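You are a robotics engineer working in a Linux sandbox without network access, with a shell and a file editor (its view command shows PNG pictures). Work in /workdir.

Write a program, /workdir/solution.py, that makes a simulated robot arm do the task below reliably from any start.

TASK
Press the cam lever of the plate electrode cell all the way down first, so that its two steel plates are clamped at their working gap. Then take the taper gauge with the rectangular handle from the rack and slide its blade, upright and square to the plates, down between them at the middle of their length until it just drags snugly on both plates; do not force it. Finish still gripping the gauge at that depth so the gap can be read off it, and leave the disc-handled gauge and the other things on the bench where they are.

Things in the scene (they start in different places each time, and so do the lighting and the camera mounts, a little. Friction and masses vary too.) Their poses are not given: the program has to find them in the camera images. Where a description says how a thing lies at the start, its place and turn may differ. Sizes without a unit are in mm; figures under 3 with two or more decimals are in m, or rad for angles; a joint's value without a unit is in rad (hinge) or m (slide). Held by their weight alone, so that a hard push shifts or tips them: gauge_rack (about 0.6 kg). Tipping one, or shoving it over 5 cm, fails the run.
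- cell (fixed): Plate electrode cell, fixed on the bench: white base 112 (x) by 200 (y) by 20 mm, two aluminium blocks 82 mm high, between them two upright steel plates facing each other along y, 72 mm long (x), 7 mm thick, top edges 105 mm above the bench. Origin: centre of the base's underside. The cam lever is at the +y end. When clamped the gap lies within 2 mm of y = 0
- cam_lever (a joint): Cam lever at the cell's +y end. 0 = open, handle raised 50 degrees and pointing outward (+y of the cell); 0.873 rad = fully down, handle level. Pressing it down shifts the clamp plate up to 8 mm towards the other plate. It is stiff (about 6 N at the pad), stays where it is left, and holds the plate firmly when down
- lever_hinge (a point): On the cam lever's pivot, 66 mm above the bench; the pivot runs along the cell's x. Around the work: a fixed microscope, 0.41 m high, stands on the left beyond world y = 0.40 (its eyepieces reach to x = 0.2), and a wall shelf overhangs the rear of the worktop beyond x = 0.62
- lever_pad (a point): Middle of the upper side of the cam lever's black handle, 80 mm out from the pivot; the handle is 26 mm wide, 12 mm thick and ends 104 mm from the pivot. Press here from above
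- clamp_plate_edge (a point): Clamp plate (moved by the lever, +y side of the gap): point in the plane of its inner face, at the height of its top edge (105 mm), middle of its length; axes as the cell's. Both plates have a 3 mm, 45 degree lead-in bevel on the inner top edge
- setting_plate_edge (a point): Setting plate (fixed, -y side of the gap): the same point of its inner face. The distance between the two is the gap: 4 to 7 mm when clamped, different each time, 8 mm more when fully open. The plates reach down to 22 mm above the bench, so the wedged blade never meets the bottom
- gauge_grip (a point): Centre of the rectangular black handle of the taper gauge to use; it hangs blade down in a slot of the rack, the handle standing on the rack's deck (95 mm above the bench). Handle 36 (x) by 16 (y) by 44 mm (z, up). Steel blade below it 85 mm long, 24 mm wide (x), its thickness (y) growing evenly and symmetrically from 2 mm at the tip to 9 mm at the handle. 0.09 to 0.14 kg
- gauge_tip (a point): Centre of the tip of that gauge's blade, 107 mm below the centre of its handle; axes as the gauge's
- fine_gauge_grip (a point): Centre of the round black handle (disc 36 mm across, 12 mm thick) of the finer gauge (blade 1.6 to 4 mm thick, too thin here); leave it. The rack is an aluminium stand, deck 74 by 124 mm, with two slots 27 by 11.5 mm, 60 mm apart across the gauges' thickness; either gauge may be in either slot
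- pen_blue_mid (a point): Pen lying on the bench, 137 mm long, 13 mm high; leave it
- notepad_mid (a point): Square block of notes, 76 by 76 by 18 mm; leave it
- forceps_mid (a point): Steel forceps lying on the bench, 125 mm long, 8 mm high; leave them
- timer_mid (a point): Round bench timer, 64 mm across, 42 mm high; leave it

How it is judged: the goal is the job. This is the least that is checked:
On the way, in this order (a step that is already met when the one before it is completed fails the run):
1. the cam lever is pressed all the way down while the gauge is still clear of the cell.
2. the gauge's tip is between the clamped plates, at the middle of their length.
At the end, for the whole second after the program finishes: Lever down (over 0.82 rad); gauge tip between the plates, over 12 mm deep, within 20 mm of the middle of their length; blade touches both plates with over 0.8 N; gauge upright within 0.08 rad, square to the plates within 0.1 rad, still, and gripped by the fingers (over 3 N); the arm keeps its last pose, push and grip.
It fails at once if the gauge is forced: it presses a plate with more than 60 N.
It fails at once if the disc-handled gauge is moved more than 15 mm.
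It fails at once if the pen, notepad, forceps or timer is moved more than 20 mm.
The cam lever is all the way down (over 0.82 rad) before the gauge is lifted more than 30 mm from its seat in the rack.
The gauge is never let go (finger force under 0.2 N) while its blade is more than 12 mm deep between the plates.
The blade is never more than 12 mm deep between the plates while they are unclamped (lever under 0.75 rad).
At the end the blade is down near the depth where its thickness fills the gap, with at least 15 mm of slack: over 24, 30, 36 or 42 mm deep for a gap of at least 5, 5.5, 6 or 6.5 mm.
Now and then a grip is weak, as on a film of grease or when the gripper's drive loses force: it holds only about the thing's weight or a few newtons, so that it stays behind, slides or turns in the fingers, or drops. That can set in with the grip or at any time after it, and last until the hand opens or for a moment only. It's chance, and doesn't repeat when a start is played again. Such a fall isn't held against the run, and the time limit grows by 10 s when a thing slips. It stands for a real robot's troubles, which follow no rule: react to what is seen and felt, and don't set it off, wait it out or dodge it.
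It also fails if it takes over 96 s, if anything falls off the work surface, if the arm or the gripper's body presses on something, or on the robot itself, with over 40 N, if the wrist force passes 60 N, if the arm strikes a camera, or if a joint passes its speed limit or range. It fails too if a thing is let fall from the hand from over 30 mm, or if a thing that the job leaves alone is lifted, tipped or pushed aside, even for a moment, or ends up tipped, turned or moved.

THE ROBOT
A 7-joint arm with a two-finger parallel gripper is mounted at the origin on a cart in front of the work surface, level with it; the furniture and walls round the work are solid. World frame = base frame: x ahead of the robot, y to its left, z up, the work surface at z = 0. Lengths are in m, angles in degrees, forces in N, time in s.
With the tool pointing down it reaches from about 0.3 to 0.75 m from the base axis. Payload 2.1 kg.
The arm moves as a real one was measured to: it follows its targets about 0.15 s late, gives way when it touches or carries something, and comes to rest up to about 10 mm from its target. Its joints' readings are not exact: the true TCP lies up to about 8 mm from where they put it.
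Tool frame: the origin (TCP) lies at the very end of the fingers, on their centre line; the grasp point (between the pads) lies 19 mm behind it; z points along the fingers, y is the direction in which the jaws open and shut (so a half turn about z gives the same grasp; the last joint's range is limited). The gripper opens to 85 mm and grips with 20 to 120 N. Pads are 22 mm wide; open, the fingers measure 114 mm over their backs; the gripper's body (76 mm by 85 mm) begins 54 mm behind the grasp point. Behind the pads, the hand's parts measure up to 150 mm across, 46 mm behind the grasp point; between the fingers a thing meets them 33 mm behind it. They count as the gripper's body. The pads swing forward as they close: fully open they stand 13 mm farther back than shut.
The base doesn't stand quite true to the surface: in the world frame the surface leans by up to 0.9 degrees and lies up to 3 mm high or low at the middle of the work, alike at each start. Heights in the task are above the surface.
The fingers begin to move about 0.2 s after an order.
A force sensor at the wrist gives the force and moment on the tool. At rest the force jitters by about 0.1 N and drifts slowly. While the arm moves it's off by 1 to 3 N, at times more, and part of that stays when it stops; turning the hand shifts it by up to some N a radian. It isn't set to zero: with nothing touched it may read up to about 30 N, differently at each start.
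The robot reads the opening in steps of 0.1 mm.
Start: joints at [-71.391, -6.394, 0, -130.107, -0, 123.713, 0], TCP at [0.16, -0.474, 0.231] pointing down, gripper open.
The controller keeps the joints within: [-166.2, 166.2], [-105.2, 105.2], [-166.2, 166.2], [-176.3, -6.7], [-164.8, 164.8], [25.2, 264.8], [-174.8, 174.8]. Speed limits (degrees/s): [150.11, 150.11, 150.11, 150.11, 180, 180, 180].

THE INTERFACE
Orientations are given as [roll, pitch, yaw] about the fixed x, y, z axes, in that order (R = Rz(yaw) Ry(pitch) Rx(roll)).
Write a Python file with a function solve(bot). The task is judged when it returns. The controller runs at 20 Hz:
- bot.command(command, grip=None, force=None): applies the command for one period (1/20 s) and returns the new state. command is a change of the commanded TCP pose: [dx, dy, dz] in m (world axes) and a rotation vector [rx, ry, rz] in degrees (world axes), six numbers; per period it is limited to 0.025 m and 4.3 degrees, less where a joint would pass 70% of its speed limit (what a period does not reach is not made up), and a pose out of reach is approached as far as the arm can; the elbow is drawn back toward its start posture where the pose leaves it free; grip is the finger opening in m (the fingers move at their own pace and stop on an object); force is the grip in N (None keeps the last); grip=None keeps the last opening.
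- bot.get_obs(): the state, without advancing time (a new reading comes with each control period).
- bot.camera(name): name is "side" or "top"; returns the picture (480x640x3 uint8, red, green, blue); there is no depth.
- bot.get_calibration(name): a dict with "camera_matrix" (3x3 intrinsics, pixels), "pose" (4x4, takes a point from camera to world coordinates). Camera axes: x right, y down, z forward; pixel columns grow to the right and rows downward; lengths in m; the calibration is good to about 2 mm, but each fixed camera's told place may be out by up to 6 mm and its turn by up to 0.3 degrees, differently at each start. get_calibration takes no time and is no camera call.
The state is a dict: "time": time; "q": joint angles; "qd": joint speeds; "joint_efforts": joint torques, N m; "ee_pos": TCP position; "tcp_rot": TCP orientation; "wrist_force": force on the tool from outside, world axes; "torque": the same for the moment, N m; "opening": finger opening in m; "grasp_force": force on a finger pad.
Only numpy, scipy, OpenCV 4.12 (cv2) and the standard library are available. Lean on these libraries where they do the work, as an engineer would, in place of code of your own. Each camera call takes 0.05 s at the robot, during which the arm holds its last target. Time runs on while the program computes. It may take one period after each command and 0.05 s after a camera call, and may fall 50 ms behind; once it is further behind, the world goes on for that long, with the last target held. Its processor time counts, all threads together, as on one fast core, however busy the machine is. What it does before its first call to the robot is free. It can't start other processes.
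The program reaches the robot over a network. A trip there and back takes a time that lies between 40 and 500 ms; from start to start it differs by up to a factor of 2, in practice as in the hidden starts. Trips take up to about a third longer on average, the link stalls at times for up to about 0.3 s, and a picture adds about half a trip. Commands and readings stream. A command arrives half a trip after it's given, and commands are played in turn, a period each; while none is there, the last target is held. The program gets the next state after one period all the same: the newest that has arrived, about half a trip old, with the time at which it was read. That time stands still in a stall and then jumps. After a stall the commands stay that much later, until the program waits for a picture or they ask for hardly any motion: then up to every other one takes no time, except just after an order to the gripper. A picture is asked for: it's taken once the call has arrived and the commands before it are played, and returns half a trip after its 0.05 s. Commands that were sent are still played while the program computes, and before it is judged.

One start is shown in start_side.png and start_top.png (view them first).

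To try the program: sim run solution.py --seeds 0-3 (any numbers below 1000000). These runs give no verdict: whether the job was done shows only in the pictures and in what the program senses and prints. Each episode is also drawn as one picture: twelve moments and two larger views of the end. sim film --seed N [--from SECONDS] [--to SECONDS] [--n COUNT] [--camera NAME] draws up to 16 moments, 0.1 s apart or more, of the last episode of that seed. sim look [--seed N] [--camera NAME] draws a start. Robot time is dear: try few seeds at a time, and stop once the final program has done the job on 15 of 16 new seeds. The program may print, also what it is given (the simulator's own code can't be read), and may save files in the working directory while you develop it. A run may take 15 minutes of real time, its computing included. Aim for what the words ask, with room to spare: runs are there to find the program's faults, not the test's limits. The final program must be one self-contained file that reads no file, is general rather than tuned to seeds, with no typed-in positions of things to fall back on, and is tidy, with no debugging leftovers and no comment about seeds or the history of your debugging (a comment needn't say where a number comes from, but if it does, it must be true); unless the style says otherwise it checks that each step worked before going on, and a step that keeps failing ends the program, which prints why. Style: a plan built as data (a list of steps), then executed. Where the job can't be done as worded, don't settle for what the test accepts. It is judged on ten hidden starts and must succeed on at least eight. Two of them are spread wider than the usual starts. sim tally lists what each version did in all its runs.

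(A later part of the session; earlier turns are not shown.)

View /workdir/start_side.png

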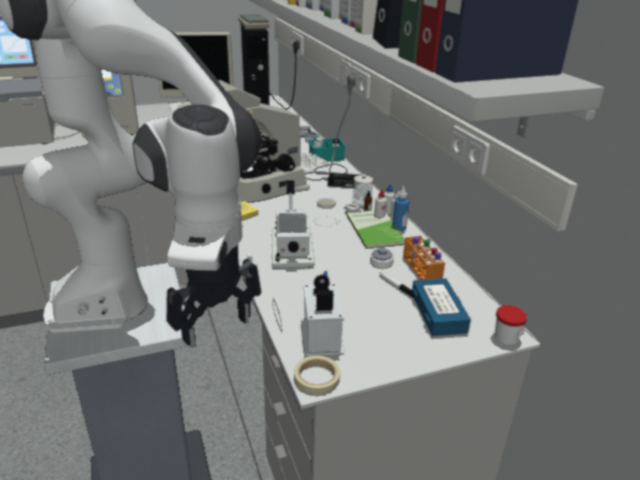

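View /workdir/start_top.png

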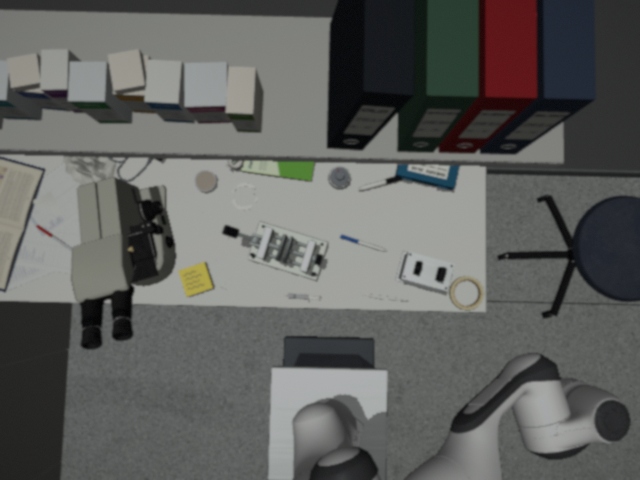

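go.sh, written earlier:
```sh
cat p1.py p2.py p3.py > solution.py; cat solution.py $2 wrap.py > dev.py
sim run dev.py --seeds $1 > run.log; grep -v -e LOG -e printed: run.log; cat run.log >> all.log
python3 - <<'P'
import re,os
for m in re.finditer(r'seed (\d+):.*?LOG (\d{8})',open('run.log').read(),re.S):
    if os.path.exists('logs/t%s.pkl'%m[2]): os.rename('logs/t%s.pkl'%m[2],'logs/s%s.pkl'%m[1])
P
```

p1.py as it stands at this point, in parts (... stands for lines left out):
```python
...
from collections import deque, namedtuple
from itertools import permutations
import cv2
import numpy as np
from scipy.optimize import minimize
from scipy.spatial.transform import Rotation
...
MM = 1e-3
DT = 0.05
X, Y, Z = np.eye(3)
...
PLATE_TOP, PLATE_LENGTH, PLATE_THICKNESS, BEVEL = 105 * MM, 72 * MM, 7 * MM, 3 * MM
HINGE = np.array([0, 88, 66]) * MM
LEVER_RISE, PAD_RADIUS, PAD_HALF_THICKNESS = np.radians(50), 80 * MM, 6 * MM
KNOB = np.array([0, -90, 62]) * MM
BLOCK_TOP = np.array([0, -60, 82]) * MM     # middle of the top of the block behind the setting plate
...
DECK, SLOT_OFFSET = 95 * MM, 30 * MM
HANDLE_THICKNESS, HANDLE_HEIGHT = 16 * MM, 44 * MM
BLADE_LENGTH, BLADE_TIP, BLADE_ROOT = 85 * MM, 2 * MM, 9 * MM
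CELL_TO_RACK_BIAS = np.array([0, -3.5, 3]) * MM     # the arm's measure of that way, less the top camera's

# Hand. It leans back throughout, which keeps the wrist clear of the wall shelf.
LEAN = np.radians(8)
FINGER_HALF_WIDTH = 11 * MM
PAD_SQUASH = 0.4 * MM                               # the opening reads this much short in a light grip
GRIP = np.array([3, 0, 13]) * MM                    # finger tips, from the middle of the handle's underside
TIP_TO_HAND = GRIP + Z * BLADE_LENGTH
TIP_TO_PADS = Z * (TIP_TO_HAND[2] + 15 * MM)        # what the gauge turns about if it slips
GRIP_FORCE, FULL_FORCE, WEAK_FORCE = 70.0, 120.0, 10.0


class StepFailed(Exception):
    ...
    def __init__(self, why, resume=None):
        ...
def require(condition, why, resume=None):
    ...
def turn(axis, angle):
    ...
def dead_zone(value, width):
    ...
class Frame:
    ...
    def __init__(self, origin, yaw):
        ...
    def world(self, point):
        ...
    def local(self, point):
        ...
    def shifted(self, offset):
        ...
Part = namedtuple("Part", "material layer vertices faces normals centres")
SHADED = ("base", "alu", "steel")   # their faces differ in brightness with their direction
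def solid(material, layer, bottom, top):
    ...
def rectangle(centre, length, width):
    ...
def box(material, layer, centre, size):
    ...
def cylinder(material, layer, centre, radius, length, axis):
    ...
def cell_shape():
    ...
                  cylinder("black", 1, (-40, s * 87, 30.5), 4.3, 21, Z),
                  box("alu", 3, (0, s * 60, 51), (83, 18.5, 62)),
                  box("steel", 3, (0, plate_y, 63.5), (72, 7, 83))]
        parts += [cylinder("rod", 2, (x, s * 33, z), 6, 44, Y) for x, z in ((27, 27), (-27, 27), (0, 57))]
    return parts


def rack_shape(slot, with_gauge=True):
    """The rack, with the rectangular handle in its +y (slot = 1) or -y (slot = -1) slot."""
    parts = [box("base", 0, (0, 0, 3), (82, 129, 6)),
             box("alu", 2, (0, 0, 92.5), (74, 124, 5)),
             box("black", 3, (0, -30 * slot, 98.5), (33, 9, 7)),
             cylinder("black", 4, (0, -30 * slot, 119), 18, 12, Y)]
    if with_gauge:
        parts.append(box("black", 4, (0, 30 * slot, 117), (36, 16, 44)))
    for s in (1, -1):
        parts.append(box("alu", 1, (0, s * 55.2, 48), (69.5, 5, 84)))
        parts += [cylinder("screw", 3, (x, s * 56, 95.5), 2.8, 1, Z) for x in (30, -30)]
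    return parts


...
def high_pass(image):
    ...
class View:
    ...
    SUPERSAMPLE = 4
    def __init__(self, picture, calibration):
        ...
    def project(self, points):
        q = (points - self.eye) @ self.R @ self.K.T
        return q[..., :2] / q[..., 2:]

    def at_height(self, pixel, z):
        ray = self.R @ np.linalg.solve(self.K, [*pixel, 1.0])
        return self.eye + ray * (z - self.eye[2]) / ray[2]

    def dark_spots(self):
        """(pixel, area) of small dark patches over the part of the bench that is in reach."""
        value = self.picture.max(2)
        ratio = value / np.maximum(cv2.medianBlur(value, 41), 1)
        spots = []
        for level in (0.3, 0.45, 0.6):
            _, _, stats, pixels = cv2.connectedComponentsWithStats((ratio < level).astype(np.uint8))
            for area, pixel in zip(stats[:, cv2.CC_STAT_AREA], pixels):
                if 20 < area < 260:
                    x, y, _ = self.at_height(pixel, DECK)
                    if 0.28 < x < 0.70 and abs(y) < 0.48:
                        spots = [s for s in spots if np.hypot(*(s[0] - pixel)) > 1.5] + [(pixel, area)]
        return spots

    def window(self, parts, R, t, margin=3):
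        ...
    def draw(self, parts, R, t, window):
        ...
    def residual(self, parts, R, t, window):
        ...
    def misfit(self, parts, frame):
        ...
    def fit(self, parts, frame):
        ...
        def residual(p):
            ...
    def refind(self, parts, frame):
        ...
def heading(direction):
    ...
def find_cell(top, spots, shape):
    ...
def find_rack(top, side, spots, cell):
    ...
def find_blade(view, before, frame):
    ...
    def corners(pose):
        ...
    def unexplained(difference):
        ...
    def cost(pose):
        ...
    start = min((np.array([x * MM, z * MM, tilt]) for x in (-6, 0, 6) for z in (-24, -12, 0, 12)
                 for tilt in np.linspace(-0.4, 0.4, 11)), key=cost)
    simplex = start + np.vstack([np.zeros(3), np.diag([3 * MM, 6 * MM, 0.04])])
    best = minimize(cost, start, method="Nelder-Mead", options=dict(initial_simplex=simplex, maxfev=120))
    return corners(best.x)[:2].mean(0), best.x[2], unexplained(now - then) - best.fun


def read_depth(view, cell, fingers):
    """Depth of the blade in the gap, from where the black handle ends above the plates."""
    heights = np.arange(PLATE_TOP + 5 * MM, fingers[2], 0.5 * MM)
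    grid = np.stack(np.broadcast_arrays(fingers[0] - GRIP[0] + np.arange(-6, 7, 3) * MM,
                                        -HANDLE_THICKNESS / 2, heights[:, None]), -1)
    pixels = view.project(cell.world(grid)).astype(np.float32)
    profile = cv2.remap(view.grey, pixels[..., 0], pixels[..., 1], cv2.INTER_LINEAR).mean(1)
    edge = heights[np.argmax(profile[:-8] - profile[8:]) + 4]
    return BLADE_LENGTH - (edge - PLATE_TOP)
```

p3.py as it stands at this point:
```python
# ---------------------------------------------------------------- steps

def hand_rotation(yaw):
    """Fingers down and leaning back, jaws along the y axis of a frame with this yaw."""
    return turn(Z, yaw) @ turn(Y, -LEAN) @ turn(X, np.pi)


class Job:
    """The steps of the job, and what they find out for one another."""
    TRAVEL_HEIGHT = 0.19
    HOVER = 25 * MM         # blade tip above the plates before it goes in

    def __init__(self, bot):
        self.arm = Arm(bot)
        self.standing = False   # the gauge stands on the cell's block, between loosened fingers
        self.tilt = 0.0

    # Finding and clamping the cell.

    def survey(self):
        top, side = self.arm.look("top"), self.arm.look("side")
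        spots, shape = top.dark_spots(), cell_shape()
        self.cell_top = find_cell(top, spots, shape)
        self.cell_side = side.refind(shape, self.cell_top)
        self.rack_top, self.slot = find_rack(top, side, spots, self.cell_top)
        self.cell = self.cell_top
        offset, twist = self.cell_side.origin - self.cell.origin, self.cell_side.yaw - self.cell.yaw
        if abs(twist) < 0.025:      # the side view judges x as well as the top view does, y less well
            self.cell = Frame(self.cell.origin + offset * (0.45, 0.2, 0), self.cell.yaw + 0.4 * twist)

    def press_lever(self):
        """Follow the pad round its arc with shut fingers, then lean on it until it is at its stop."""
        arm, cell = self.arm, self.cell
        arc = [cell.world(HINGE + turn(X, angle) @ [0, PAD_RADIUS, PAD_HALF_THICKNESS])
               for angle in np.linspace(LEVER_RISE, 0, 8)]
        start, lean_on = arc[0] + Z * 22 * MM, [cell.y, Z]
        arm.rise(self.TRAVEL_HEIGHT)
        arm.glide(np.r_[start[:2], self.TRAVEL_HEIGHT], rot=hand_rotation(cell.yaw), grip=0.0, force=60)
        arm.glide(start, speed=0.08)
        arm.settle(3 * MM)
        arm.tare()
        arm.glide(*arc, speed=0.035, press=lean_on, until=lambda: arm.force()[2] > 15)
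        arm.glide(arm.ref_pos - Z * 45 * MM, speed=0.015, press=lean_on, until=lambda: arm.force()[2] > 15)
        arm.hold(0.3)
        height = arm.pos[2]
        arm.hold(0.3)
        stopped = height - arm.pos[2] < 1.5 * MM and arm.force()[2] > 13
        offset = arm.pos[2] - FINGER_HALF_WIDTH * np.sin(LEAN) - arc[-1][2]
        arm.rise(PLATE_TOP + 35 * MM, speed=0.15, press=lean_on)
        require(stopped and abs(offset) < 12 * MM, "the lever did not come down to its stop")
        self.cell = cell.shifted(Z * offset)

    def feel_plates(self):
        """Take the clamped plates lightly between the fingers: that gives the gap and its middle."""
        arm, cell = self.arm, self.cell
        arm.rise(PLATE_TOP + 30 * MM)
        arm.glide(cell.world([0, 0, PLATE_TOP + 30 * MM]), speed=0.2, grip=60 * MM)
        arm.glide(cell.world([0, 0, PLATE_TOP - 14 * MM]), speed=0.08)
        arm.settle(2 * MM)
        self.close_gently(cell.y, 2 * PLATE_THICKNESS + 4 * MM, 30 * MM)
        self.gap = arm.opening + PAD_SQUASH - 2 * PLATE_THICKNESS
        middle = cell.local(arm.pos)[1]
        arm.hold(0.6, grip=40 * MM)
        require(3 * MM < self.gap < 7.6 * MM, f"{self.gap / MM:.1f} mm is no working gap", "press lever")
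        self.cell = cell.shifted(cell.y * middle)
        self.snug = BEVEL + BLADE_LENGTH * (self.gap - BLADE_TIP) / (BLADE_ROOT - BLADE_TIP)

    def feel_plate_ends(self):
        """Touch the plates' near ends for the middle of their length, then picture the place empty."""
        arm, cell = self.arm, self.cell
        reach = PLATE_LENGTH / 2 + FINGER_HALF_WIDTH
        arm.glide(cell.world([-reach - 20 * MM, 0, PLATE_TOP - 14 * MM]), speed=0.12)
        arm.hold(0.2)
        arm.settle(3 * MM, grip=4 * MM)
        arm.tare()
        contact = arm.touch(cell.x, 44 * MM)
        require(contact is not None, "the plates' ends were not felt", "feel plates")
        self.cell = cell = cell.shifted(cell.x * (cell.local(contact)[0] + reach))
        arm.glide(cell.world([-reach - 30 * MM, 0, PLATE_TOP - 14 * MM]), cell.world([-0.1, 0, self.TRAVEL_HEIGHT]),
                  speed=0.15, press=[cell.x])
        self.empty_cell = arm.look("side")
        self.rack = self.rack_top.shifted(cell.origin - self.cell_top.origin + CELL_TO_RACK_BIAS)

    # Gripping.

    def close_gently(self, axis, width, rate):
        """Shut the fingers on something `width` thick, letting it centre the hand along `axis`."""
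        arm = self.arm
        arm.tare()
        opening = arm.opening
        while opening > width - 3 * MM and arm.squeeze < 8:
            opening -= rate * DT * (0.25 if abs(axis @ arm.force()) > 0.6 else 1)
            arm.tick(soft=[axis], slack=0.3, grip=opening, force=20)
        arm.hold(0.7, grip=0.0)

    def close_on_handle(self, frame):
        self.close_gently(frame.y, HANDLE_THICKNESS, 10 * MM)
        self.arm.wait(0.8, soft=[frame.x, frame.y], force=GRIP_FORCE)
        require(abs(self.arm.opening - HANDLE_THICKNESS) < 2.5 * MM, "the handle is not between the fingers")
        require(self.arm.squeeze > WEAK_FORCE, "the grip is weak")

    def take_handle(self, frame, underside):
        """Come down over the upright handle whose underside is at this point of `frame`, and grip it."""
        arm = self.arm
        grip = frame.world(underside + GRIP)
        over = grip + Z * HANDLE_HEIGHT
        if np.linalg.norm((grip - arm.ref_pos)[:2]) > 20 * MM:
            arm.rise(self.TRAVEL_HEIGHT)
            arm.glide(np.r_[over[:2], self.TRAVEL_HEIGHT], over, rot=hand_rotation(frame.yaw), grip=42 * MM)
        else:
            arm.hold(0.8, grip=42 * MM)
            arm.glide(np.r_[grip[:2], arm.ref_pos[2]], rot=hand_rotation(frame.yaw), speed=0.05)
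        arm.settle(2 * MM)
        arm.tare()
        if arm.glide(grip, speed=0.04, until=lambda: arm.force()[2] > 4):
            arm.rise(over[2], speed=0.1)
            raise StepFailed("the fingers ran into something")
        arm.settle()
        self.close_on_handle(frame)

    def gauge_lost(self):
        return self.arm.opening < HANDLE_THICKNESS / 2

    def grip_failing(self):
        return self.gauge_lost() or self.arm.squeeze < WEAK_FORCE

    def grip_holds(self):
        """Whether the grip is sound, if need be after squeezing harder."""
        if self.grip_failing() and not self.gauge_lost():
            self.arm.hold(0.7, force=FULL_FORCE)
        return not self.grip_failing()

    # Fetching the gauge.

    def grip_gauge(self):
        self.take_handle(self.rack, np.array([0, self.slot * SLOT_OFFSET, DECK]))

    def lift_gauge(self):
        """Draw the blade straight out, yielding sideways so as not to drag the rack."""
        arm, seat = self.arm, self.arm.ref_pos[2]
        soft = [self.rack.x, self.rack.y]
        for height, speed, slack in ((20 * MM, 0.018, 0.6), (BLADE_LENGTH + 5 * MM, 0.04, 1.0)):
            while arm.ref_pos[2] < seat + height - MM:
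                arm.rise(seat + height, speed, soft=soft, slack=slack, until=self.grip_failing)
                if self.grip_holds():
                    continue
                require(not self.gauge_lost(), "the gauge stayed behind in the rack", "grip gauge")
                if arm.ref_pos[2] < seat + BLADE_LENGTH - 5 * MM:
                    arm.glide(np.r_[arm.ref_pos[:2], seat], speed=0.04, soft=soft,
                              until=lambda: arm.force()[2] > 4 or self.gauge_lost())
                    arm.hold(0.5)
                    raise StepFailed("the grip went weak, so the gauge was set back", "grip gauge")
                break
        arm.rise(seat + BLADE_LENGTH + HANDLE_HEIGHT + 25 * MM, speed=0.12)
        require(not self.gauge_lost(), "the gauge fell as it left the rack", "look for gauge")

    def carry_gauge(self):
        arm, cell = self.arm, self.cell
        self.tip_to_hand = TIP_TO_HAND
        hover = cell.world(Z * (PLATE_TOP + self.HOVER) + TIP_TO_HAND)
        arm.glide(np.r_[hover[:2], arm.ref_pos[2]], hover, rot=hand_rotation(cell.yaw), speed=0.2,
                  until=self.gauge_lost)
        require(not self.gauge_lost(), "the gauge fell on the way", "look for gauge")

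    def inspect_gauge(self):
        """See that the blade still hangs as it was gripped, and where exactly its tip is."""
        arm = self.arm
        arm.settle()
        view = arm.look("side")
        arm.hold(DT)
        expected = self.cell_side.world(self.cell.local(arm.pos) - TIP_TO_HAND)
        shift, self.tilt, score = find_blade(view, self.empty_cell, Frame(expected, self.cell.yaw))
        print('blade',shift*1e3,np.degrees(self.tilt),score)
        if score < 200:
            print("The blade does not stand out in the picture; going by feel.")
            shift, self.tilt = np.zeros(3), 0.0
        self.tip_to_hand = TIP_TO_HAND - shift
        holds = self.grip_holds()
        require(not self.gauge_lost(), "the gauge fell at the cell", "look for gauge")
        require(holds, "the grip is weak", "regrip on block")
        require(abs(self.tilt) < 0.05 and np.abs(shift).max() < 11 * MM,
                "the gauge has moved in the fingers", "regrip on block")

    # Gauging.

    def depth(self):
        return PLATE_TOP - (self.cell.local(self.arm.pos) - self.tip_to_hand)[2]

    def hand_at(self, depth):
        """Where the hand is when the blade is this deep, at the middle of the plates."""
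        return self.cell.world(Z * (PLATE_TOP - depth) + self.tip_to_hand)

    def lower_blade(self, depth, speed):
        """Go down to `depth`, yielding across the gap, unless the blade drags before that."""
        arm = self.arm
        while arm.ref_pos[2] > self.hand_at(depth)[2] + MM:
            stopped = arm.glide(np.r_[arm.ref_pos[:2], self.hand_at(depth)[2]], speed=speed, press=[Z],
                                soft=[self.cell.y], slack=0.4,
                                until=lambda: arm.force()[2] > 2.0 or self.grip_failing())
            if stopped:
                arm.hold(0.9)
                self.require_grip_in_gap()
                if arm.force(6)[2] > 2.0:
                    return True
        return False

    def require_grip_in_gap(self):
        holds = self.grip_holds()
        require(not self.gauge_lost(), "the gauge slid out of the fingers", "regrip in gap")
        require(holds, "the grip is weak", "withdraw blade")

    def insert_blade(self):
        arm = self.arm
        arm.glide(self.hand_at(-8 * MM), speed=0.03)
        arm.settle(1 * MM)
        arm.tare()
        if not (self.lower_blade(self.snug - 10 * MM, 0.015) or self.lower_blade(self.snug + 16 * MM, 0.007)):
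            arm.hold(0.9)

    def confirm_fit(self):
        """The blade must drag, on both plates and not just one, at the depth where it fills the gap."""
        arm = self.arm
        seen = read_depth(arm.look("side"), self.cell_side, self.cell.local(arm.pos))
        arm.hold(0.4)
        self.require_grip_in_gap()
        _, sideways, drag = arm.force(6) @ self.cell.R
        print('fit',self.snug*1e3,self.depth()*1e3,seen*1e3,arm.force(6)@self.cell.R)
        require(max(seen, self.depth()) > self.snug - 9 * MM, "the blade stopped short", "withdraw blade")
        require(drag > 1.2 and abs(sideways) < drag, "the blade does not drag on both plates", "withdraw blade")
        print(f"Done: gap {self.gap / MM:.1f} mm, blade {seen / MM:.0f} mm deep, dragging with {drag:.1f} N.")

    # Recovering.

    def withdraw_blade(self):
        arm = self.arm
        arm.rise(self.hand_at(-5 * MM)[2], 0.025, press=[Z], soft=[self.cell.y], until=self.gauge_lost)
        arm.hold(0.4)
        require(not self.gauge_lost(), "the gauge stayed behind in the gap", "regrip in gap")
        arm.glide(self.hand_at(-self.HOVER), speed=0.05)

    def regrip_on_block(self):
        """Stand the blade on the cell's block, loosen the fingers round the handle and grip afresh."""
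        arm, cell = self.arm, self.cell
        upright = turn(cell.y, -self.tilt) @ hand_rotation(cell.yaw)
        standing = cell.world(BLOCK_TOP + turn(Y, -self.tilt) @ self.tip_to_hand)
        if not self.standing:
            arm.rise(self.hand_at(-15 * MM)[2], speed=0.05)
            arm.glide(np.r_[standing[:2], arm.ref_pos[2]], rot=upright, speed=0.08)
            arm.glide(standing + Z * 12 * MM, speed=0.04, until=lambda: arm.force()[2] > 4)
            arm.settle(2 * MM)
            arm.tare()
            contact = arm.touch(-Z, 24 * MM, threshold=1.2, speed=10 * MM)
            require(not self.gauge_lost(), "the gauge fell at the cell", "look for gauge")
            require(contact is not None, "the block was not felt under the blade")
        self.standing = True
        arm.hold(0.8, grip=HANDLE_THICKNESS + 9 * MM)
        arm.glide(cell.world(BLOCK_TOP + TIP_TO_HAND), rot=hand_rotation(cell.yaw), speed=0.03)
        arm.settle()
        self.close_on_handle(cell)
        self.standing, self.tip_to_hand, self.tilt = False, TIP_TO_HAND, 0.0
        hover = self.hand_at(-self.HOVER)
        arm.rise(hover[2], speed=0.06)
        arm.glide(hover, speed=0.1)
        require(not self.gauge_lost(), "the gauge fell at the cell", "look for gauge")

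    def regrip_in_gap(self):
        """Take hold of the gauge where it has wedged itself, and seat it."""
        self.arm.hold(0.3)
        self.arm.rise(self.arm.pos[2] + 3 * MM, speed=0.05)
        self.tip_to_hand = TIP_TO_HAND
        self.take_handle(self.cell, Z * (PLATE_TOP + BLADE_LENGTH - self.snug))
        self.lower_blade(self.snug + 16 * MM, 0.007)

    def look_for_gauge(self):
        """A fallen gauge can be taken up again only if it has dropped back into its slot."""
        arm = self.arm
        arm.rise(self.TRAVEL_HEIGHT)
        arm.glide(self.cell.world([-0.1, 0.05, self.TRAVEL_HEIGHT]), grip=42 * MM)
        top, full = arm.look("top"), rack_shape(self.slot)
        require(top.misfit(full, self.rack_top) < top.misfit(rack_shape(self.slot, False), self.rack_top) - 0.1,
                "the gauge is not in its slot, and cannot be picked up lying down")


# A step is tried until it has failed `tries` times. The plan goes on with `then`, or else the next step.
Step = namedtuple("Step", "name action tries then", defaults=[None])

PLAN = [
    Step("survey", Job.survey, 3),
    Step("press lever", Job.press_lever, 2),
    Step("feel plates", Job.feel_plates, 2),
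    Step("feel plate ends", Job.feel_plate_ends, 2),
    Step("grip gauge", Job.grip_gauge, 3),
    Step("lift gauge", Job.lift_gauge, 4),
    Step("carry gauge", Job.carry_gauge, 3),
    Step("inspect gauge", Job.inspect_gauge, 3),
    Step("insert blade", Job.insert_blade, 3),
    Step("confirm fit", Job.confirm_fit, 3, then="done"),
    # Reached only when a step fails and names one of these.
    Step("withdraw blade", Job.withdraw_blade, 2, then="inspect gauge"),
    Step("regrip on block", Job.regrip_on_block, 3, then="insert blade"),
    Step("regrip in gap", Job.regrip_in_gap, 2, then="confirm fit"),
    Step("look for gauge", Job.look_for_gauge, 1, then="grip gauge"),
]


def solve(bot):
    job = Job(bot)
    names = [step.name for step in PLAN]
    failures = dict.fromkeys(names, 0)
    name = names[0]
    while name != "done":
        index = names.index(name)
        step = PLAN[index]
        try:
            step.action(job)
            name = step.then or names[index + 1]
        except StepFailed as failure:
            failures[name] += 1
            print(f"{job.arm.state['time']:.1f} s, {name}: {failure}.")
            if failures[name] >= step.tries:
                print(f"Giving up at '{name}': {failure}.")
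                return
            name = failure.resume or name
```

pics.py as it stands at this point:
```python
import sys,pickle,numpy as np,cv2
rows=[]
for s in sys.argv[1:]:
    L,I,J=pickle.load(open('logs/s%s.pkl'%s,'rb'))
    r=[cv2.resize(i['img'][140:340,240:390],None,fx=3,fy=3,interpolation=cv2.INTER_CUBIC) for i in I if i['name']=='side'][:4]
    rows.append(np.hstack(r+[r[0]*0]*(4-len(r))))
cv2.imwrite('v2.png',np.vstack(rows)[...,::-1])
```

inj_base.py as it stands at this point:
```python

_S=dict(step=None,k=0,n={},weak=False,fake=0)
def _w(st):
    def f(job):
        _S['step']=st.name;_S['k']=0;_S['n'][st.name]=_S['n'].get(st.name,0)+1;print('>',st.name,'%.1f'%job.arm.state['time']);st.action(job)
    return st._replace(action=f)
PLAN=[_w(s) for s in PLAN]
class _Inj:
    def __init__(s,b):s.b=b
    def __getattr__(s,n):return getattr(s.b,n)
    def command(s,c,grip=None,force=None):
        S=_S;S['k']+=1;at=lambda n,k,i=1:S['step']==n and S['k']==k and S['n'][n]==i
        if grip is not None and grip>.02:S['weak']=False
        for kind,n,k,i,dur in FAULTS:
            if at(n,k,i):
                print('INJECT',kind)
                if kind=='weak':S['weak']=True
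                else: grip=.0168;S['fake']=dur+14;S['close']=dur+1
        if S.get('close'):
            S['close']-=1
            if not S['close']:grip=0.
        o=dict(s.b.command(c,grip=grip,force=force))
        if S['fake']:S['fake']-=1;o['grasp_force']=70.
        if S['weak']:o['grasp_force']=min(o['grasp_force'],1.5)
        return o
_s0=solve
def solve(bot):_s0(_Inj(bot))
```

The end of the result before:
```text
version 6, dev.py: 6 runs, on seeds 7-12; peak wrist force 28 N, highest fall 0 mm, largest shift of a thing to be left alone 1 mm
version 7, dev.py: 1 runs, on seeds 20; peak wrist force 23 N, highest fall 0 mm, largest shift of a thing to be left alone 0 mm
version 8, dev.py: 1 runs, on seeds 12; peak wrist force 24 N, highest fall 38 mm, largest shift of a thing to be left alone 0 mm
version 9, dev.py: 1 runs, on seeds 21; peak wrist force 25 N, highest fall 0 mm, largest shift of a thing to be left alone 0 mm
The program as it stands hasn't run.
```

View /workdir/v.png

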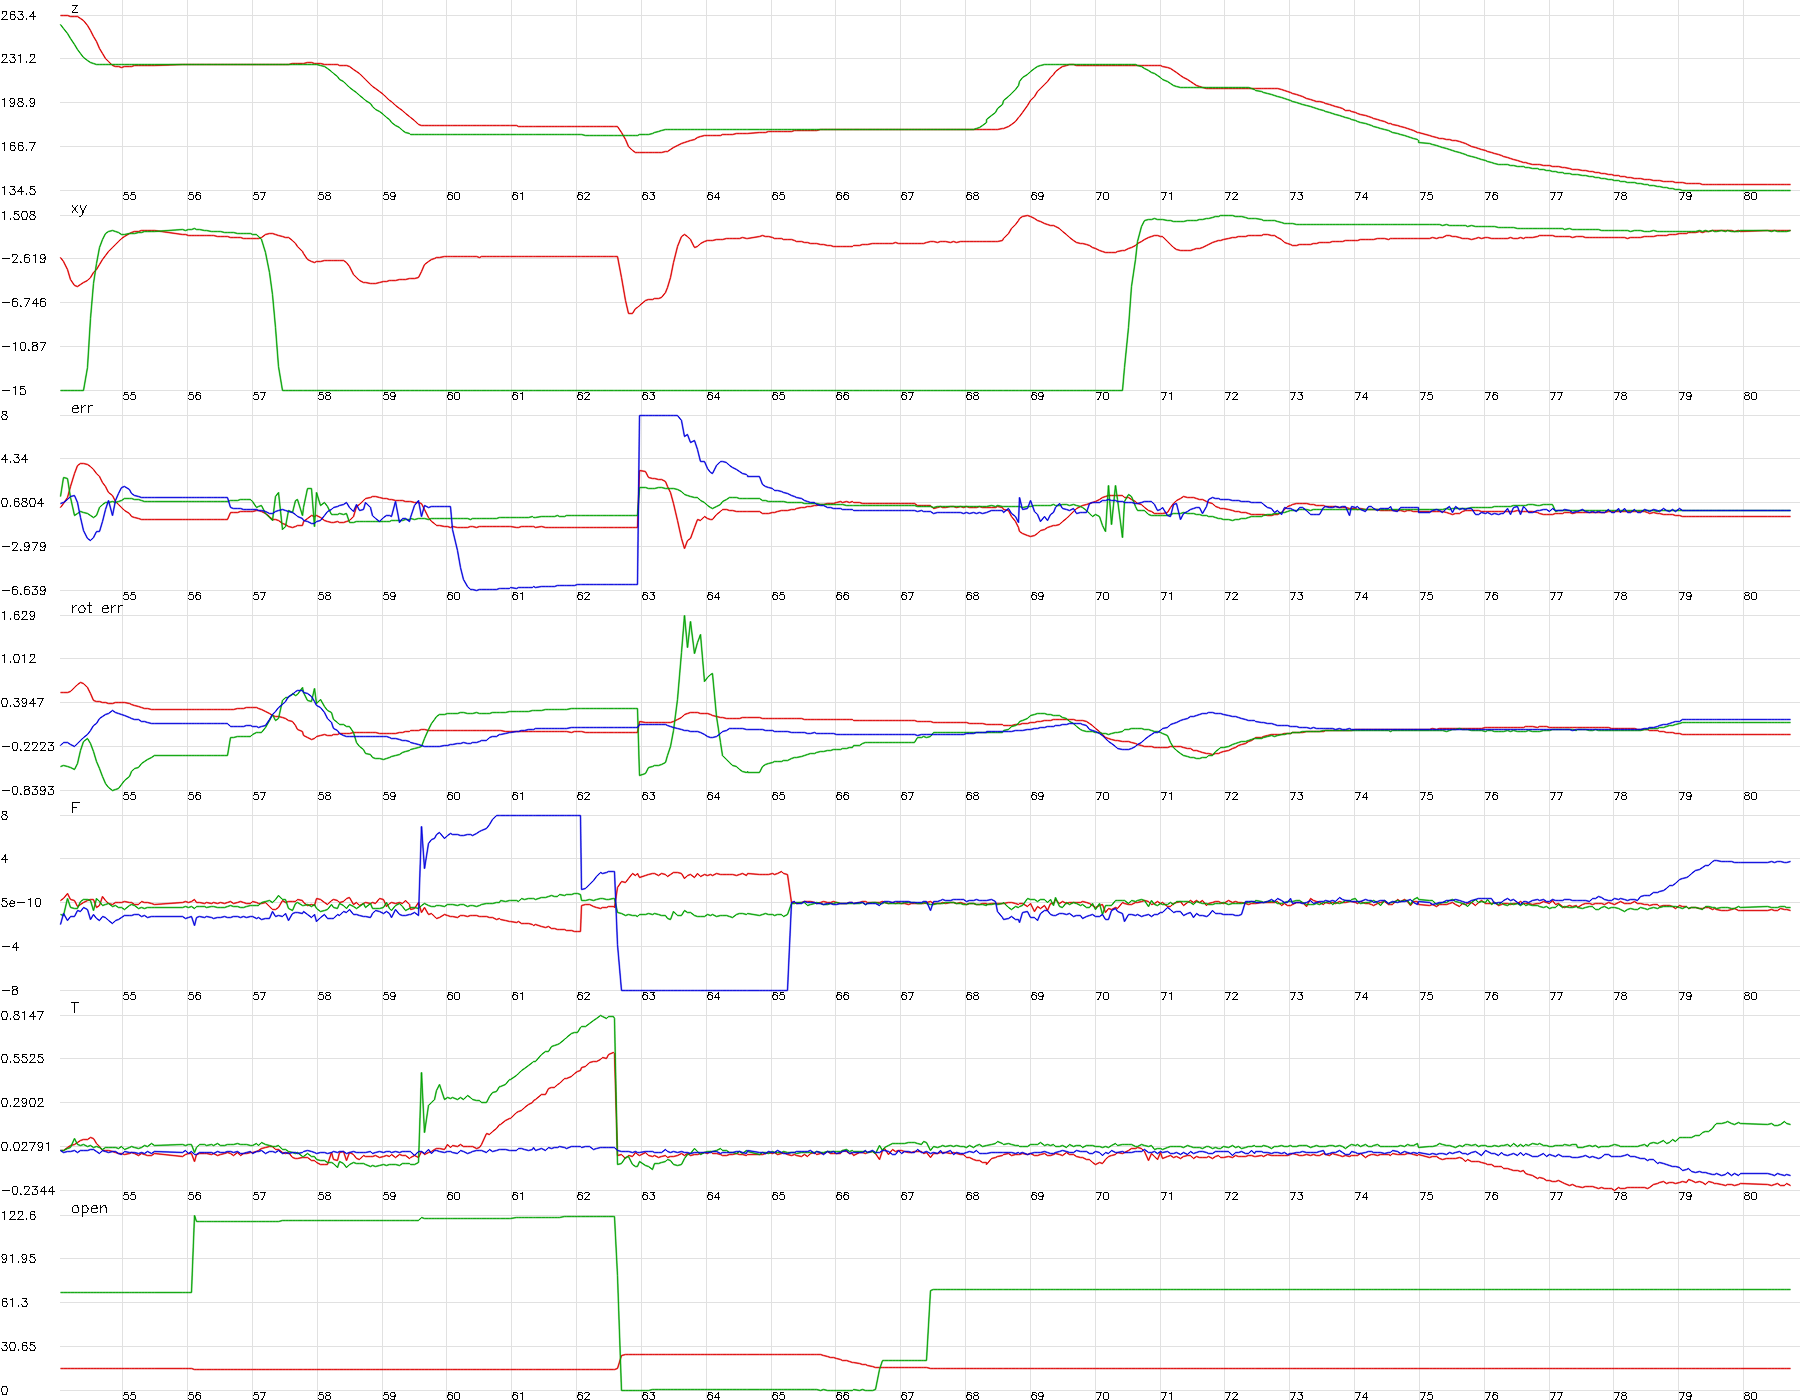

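```bash
cd /workdir; python3 - <<'E'
def sub(s,a,b):
    assert s.count(a)==1,a
    return s.replace(a,b)
s=open('p1.py').read()
s=sub(s,"PAD_SQUASH = 0.4 * MM ","PAD_SQUASH = 0.55 * MM")
s=sub(s,"def rack_shape(slot, with_gauge=True):","def rack_shape(slot):")
s=sub(s,"""    if with_gauge:
        parts.append(box("black", 4, (0, 30 * slot, 117), (36, 16, 44)))
""","")
s=sub(s,"""             box("black", 3, (0, -30""","""             box("black", 4, (0, 30 * slot, 117), (36, 16, 44)),
             box("black", 3, (0, -30""")
s=sub(s,"""    def dark_spots(self):""",'''    def brightness(self, points):
        """Grey levels at a two-dimensional array of world points."""
        pixels = self.project(points).astype(np.float32)
        return cv2.remap(self.grey, pixels[..., 0], pixels[..., 1], cv2.INTER_LINEAR)

    def dark_spots(self):''')
a=s.index("def read_depth")
s=s[:a]+'''def handle_face(frame, x, heights):
    """Grid of points up the middle of the face that an upright handle turns to the side camera."""
    across = x + np.arange(-6, 7, 3) * MM
    return frame.world(np.stack(np.broadcast_arrays(across, -HANDLE_THICKNESS / 2, heights[:, None]), -1))


def handle_brightness(view, frame, underside):
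    heights = underside[2] + np.linspace(0.3, 0.7, 5) * HANDLE_HEIGHT
    return view.brightness(handle_face(frame.shifted(frame.y * underside[1]), underside[0], heights)).mean()


def read_depth(view, cell, fingers):
    """Depth of the blade in the gap, from where the black handle ends above the plates."""
    heights = np.arange(PLATE_TOP + 5 * MM, fingers[2], 0.5 * MM)
    profile = view.brightness(handle_face(cell, fingers[0] - GRIP[0], heights)).mean(1)
    edge = heights[np.argmax(profile[:-8] - profile[8:]) + 4]
    return BLADE_LENGTH - (edge - PLATE_TOP)


'''
open('p1.py','w').write(s)

s=open('p3.py').read()
s=sub(s,"""        self.cell_side = side.refind(shape, self.cell_top)
""","""        self.cell_side = side.refind(shape, self.cell_top)
        self.side_misfit = side.misfit(shape, self.cell_side)
""")
s=sub(s,"< 7.6 * MM","< 7.8 * MM")
s=sub(s,"for the middle of their length, then picture the place empty.","to find the middle of their length.")
s=sub(s,"""        arm.glide(cell.world([-reach - 30 * MM, 0, PLATE_TOP - 14 * MM]), cell.world([-0.1, 0, self.TRAVEL_HEIGHT]),
                  speed=0.15, press=[cell.x])
        self.empty_cell = arm.look("side")
        self.rack = self.rack_top.shifted(cell.origin - self.cell_top.origin + CELL_TO_RACK_BIAS)
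""",'''        self.rack = self.rack_top.shifted(cell.origin - self.cell_top.origin + CELL_TO_RACK_BIAS)
        arm.glide(cell.world([-reach - 30 * MM, 0, PLATE_TOP - 14 * MM]), cell.world(self.ASIDE),
                  speed=0.15, press=[cell.x])

    def picture_cell(self):
        """Keep a clear side picture of the empty cell, against which the gauge will show."""
        self.empty_cell = view = self.arm.look("side")
        shape = cell_shape()
        again = view.refind(shape, self.cell_side if self.side_misfit < 0.6 else self.cell_top)
        if view.misfit(shape, again) < self.side_misfit:
            self.cell_side, self.side_misfit = again, view.misfit(shape, again)
        require(self.side_misfit < 0.9, "nothing in the side pictures matches the cell")
''')
s=sub(s,"""    HOVER = 25 * MM         # blade tip above the plates before it goes in
""","""    ASIDE = (-0.1, 0, TRAVEL_HEIGHT)    # from the cell: out of the side camera's way
    HOVER = 25 * MM                     # blade tip above the plates before it goes in
""")
s=sub(s,"""    Step("grip gauge",""","""    Step("picture cell", Job.picture_cell, 2),
    Step("grip gauge",""")
s=sub(s,"        print('blade',shift*1e3,np.degrees(self.tilt),score)\n","")
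s=sub(s,"        print('fit',self.snug*1e3,self.depth()*1e3,seen*1e3,arm.force(6)@self.cell.R)\n","")
s=sub(s,"score < 200","score < 450")
s=sub(s,"if arm.force(6)[2] > 2.0:","if arm.force(6)[2] > 1.5:")
a=s.index("        upright = turn(cell.y");b=s.index("        self.standing = True")
s=s[:a]+'''        if not self.standing:
            righting = -dead_zone(self.tilt, 0.04)      # a small tilt rights itself on release
            above = cell.world(BLOCK_TOP + turn(Y, righting) @ self.tip_to_hand + Z * 22 * MM)
            arm.rise(self.hand_at(-15 * MM)[2], speed=0.05)
            arm.glide(np.r_[above[:2], arm.ref_pos[2]], rot=turn(cell.y, righting) @ hand_rotation(cell.yaw),
                      speed=0.08)
            arm.glide(above, speed=0.06)
            arm.hold(0.6)
            arm.tare()
            contact = arm.touch(-Z, 40 * MM, threshold=1.3)
            require(not self.gauge_lost(), "the gauge fell at the cell", "look for gauge")
            require(contact is not None, "the block was not felt under the blade")
            arm.hold(0.4)
            arm.rise(arm.pos[2], speed=0.03, press=[Z])
'''+s[b:]
a=s.index("    def regrip_in_gap");b=s.index("# A step is tried")
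s=s[:a]+'''    def wedged_handle(self):
        return Z * (PLATE_TOP + BLADE_LENGTH - self.snug)

    def regrip_in_gap(self):
        """Take hold of the gauge where it has wedged itself, and seat it."""
        self.arm.hold(0.3)
        self.arm.rise(self.arm.pos[2] + 3 * MM, speed=0.05)
        self.tip_to_hand = TIP_TO_HAND
        self.take_handle(self.cell, self.wedged_handle())
        self.lower_blade(self.snug + 16 * MM, 0.007)

    def look_for_gauge(self):
        """A fallen gauge can be taken up again if it has dropped into its slot or into the gap."""
        arm = self.arm
        arm.rise(self.TRAVEL_HEIGHT + 40 * MM)
        arm.glide(np.r_[self.cell.world(self.ASIDE)[:2], arm.ref_pos[2]], grip=42 * MM)
        view = arm.look("side")
        rack = self.rack_top.shifted(self.cell_side.origin - self.cell_top.origin)
        dark = handle_brightness(self.empty_cell, rack, self.racked_handle()) + 1.5
        if handle_brightness(view, self.cell_side, self.wedged_handle()) < dark:
            return "regrip in gap"
        require(handle_brightness(view, rack, self.racked_handle()) < dark,
                "the gauge is in neither its slot nor the gap, and cannot be picked up lying down")
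        return "grip gauge"


'''+s[b:]
s=sub(s,'''    def grip_gauge(self):
        self.take_handle(self.rack, np.array([0, self.slot * SLOT_OFFSET, DECK]))''','''    def racked_handle(self):
        return np.array([0, self.slot * SLOT_OFFSET, DECK])

    def grip_gauge(self):
        self.take_handle(self.rack, self.racked_handle())''')
s=sub(s,"# A step is tried until it has failed `tries` times. The plan goes on with `then`, or else the next step.","# The program ends once a step has failed `tries` times. After a step that worked, the plan goes on\n# with the step that it returns, or else with `then`, or else with the next in the list.")
s=sub(s,'Job.look_for_gauge, 1, then="grip gauge")','Job.look_for_gauge, 2)')
s=sub(s,"""            step.action(job)
            name = step.then or names[index + 1]""","""            name = step.action(job) or step.then or names[index + 1]""")
s=sub(s,"""                print(f"Giving up at '{name}': {failure}.")""","""                print(f"Giving up: '{name}' has failed {step.tries} times.")""")
s=sub(s,"""print(f"Done: gap {self.gap / MM:.1f} mm, blade {seen / MM:.0f} mm deep, dragging with {drag:.1f} N.")""","""print(f"Done: the blade drags with {drag:.1f} N at a depth of {self.depth() / MM:.0f} mm "
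              f"({seen / MM:.0f} mm in the picture); it fills the {self.gap / MM:.1f} mm gap at {self.snug / MM:.0f} mm.")""")
open('p3.py','w').write(s)
E
sed -i "s/;st.action(job)/;return st.action(job)/" inj_base.py
cat >> inj_base.py <<'E'
_fb=find_blade
def find_blade(*a):
    r=_fb(*a);print('blade',r[0]*1e3,np.degrees(r[1]),r[2]);return r
E
t(){ (cat inj_base.py; echo "FAULTS=$2") > inj.py; bash go.sh $1 inj.py | grep -v -e '> survey' -e '> press' -e '> feel'; }
t 22 "[('open','inspect gauge',8,1,6)]"
t 23 "[('weak','insert blade',80,1,0)]"
t 24 "[('open','carry gauge',48,1,2)]"
python3 pics.py 22 23 24
cat > t7.py <<'E'
exec(open('p1.py').read())
import sys,pickle
for s in sys.argv[1:]:
    L,I,J=pickle.load(open('logs/s%s.pkl'%s,'rb'));F={k:Frame(*v) for k,v in J.items() if isinstance(v,tuple)}
    V=[View(i['img'],i['cal']) for i in I if i['name']=='side'];c=F['cell_side'];out=[]
    for v in(V[1],V[-1]):
        As=np.arange(-.15,.2,.01);sh=[box('black',1,(0,83,0),(26,42,12))];w=v.window(sh,c.R,c.world(HINGE),4)
        out.append(round(As[np.argmin([np.mean(v.residual(sh,c.R@turn(X,a),c.world(HINGE),w)**2) for a in As])],2))
    print(s,'lever above level, after press / at end',out)
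E
python3 t7.py 7 8 10 12 22 23
```

View /workdir/v2.png

```text
seed 22: ran (64.98 s, 0.35 s of it while the program computed)
  peaks (forces smoothed over 0.04 s; joint_speed as a share of its limit): {'wrist_N': 27.36, 'joint_speed': 0.28}
    > picture cell 25.9
    > grip gauge 25.9
    > lift gauge 37.5
    > carry gauge 42.3
    > inspect gauge 44.8
    INJECT open
    blade [  3.2474   0.     -18.1897] -7.521159247441066 316.772216796875
    The blade does not stand out in the picture; going by feel.
    47.8 s, inspect gauge: the gauge fell at the cell.
    > look for gauge 47.8
    > regrip in gap 50.0
    > confirm fit 62.4
    Done: the blade drags with 7.2 N at a depth of 48 mm (50 mm in the picture); it fills the 5.7 mm gap at 48 mm.
seed 22 drawn, picture: /workdir/pics/film_32_22.png
1 run
seed 23: ran (83.01 s, 0.38 s of it while the program computed)
  peaks (forces smoothed over 0.04 s; joint_speed as a share of its limit): {'wrist_N': 25.45, 'joint_speed': 0.27}
    > picture cell 25.7
    > grip gauge 25.7
    > lift gauge 37.3
    > carry gauge 42.0
    > inspect gauge 45.0
    blade [ 3.3883  0.     -1.3656] 0.6608736014876305 995.54736328125
    > insert blade 48.3
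    INJECT weak
    53.9 s, insert blade: the grip is weak.
    > withdraw blade 53.9
    > inspect gauge 56.7
    blade [ 2.9288  0.     -1.4526] 1.146471883529927 998.64453125
    58.4 s, inspect gauge: the grip is weak.
    > regrip on block 58.4
    > insert blade 72.0
    > confirm fit 80.5
    Done: the blade drags with 4.4 N at a depth of 35 mm (33 mm in the picture); it fills the 4.4 mm gap at 32 mm.
seed 23 drawn, picture: /workdir/pics/film_33_23.png
1 run
seed 24: ran (53.66 s, 0.45 s of it while the program computed)
  peaks (forces smoothed over 0.04 s; joint_speed as a share of its limit): {'wrist_N': 23.93, 'joint_speed': 0.28}
    > picture cell 26.3
    > grip gauge 26.3
    > lift gauge 38.9
    > carry gauge 43.6
    INJECT open
    > inspect gauge 46.7
    blade [ -6.4346   0.     -25.4954] -0.18930201014040188 474.50048828125
    47.9 s, inspect gauge: the gauge fell at the cell.
    > look for gauge 47.9
    50.1 s, look for gauge: the gauge is in neither its slot nor the gap, and cannot be picked up lying down.
    > look for gauge 50.1
    51.7 s, look for gauge: the gauge is in neither its slot nor the gap, and cannot be picked up lying down.
    Giving up: 'look for gauge' has failed 2 times.
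seed 24 drawn, picture: /workdir/pics/film_34_24.png
1 run
7 lever above level, after press / at end [np.float64(-0.04), np.float64(-0.04)]
8 lever above level, after press / at end [np.float64(-0.04), np.float64(-0.04)]
10 lever above level, after press / at end [np.float64(0.0), np.float64(0.02)]
12 lever above level, after press / at end [np.float64(-0.05), np.float64(-0.07)]
22 lever above level, after press / at end [np.float64(-0.02), np.float64(-0.02)]
23 lever above level, after press / at end [np.float64(-0.02), np.float64(-0.02)]
```

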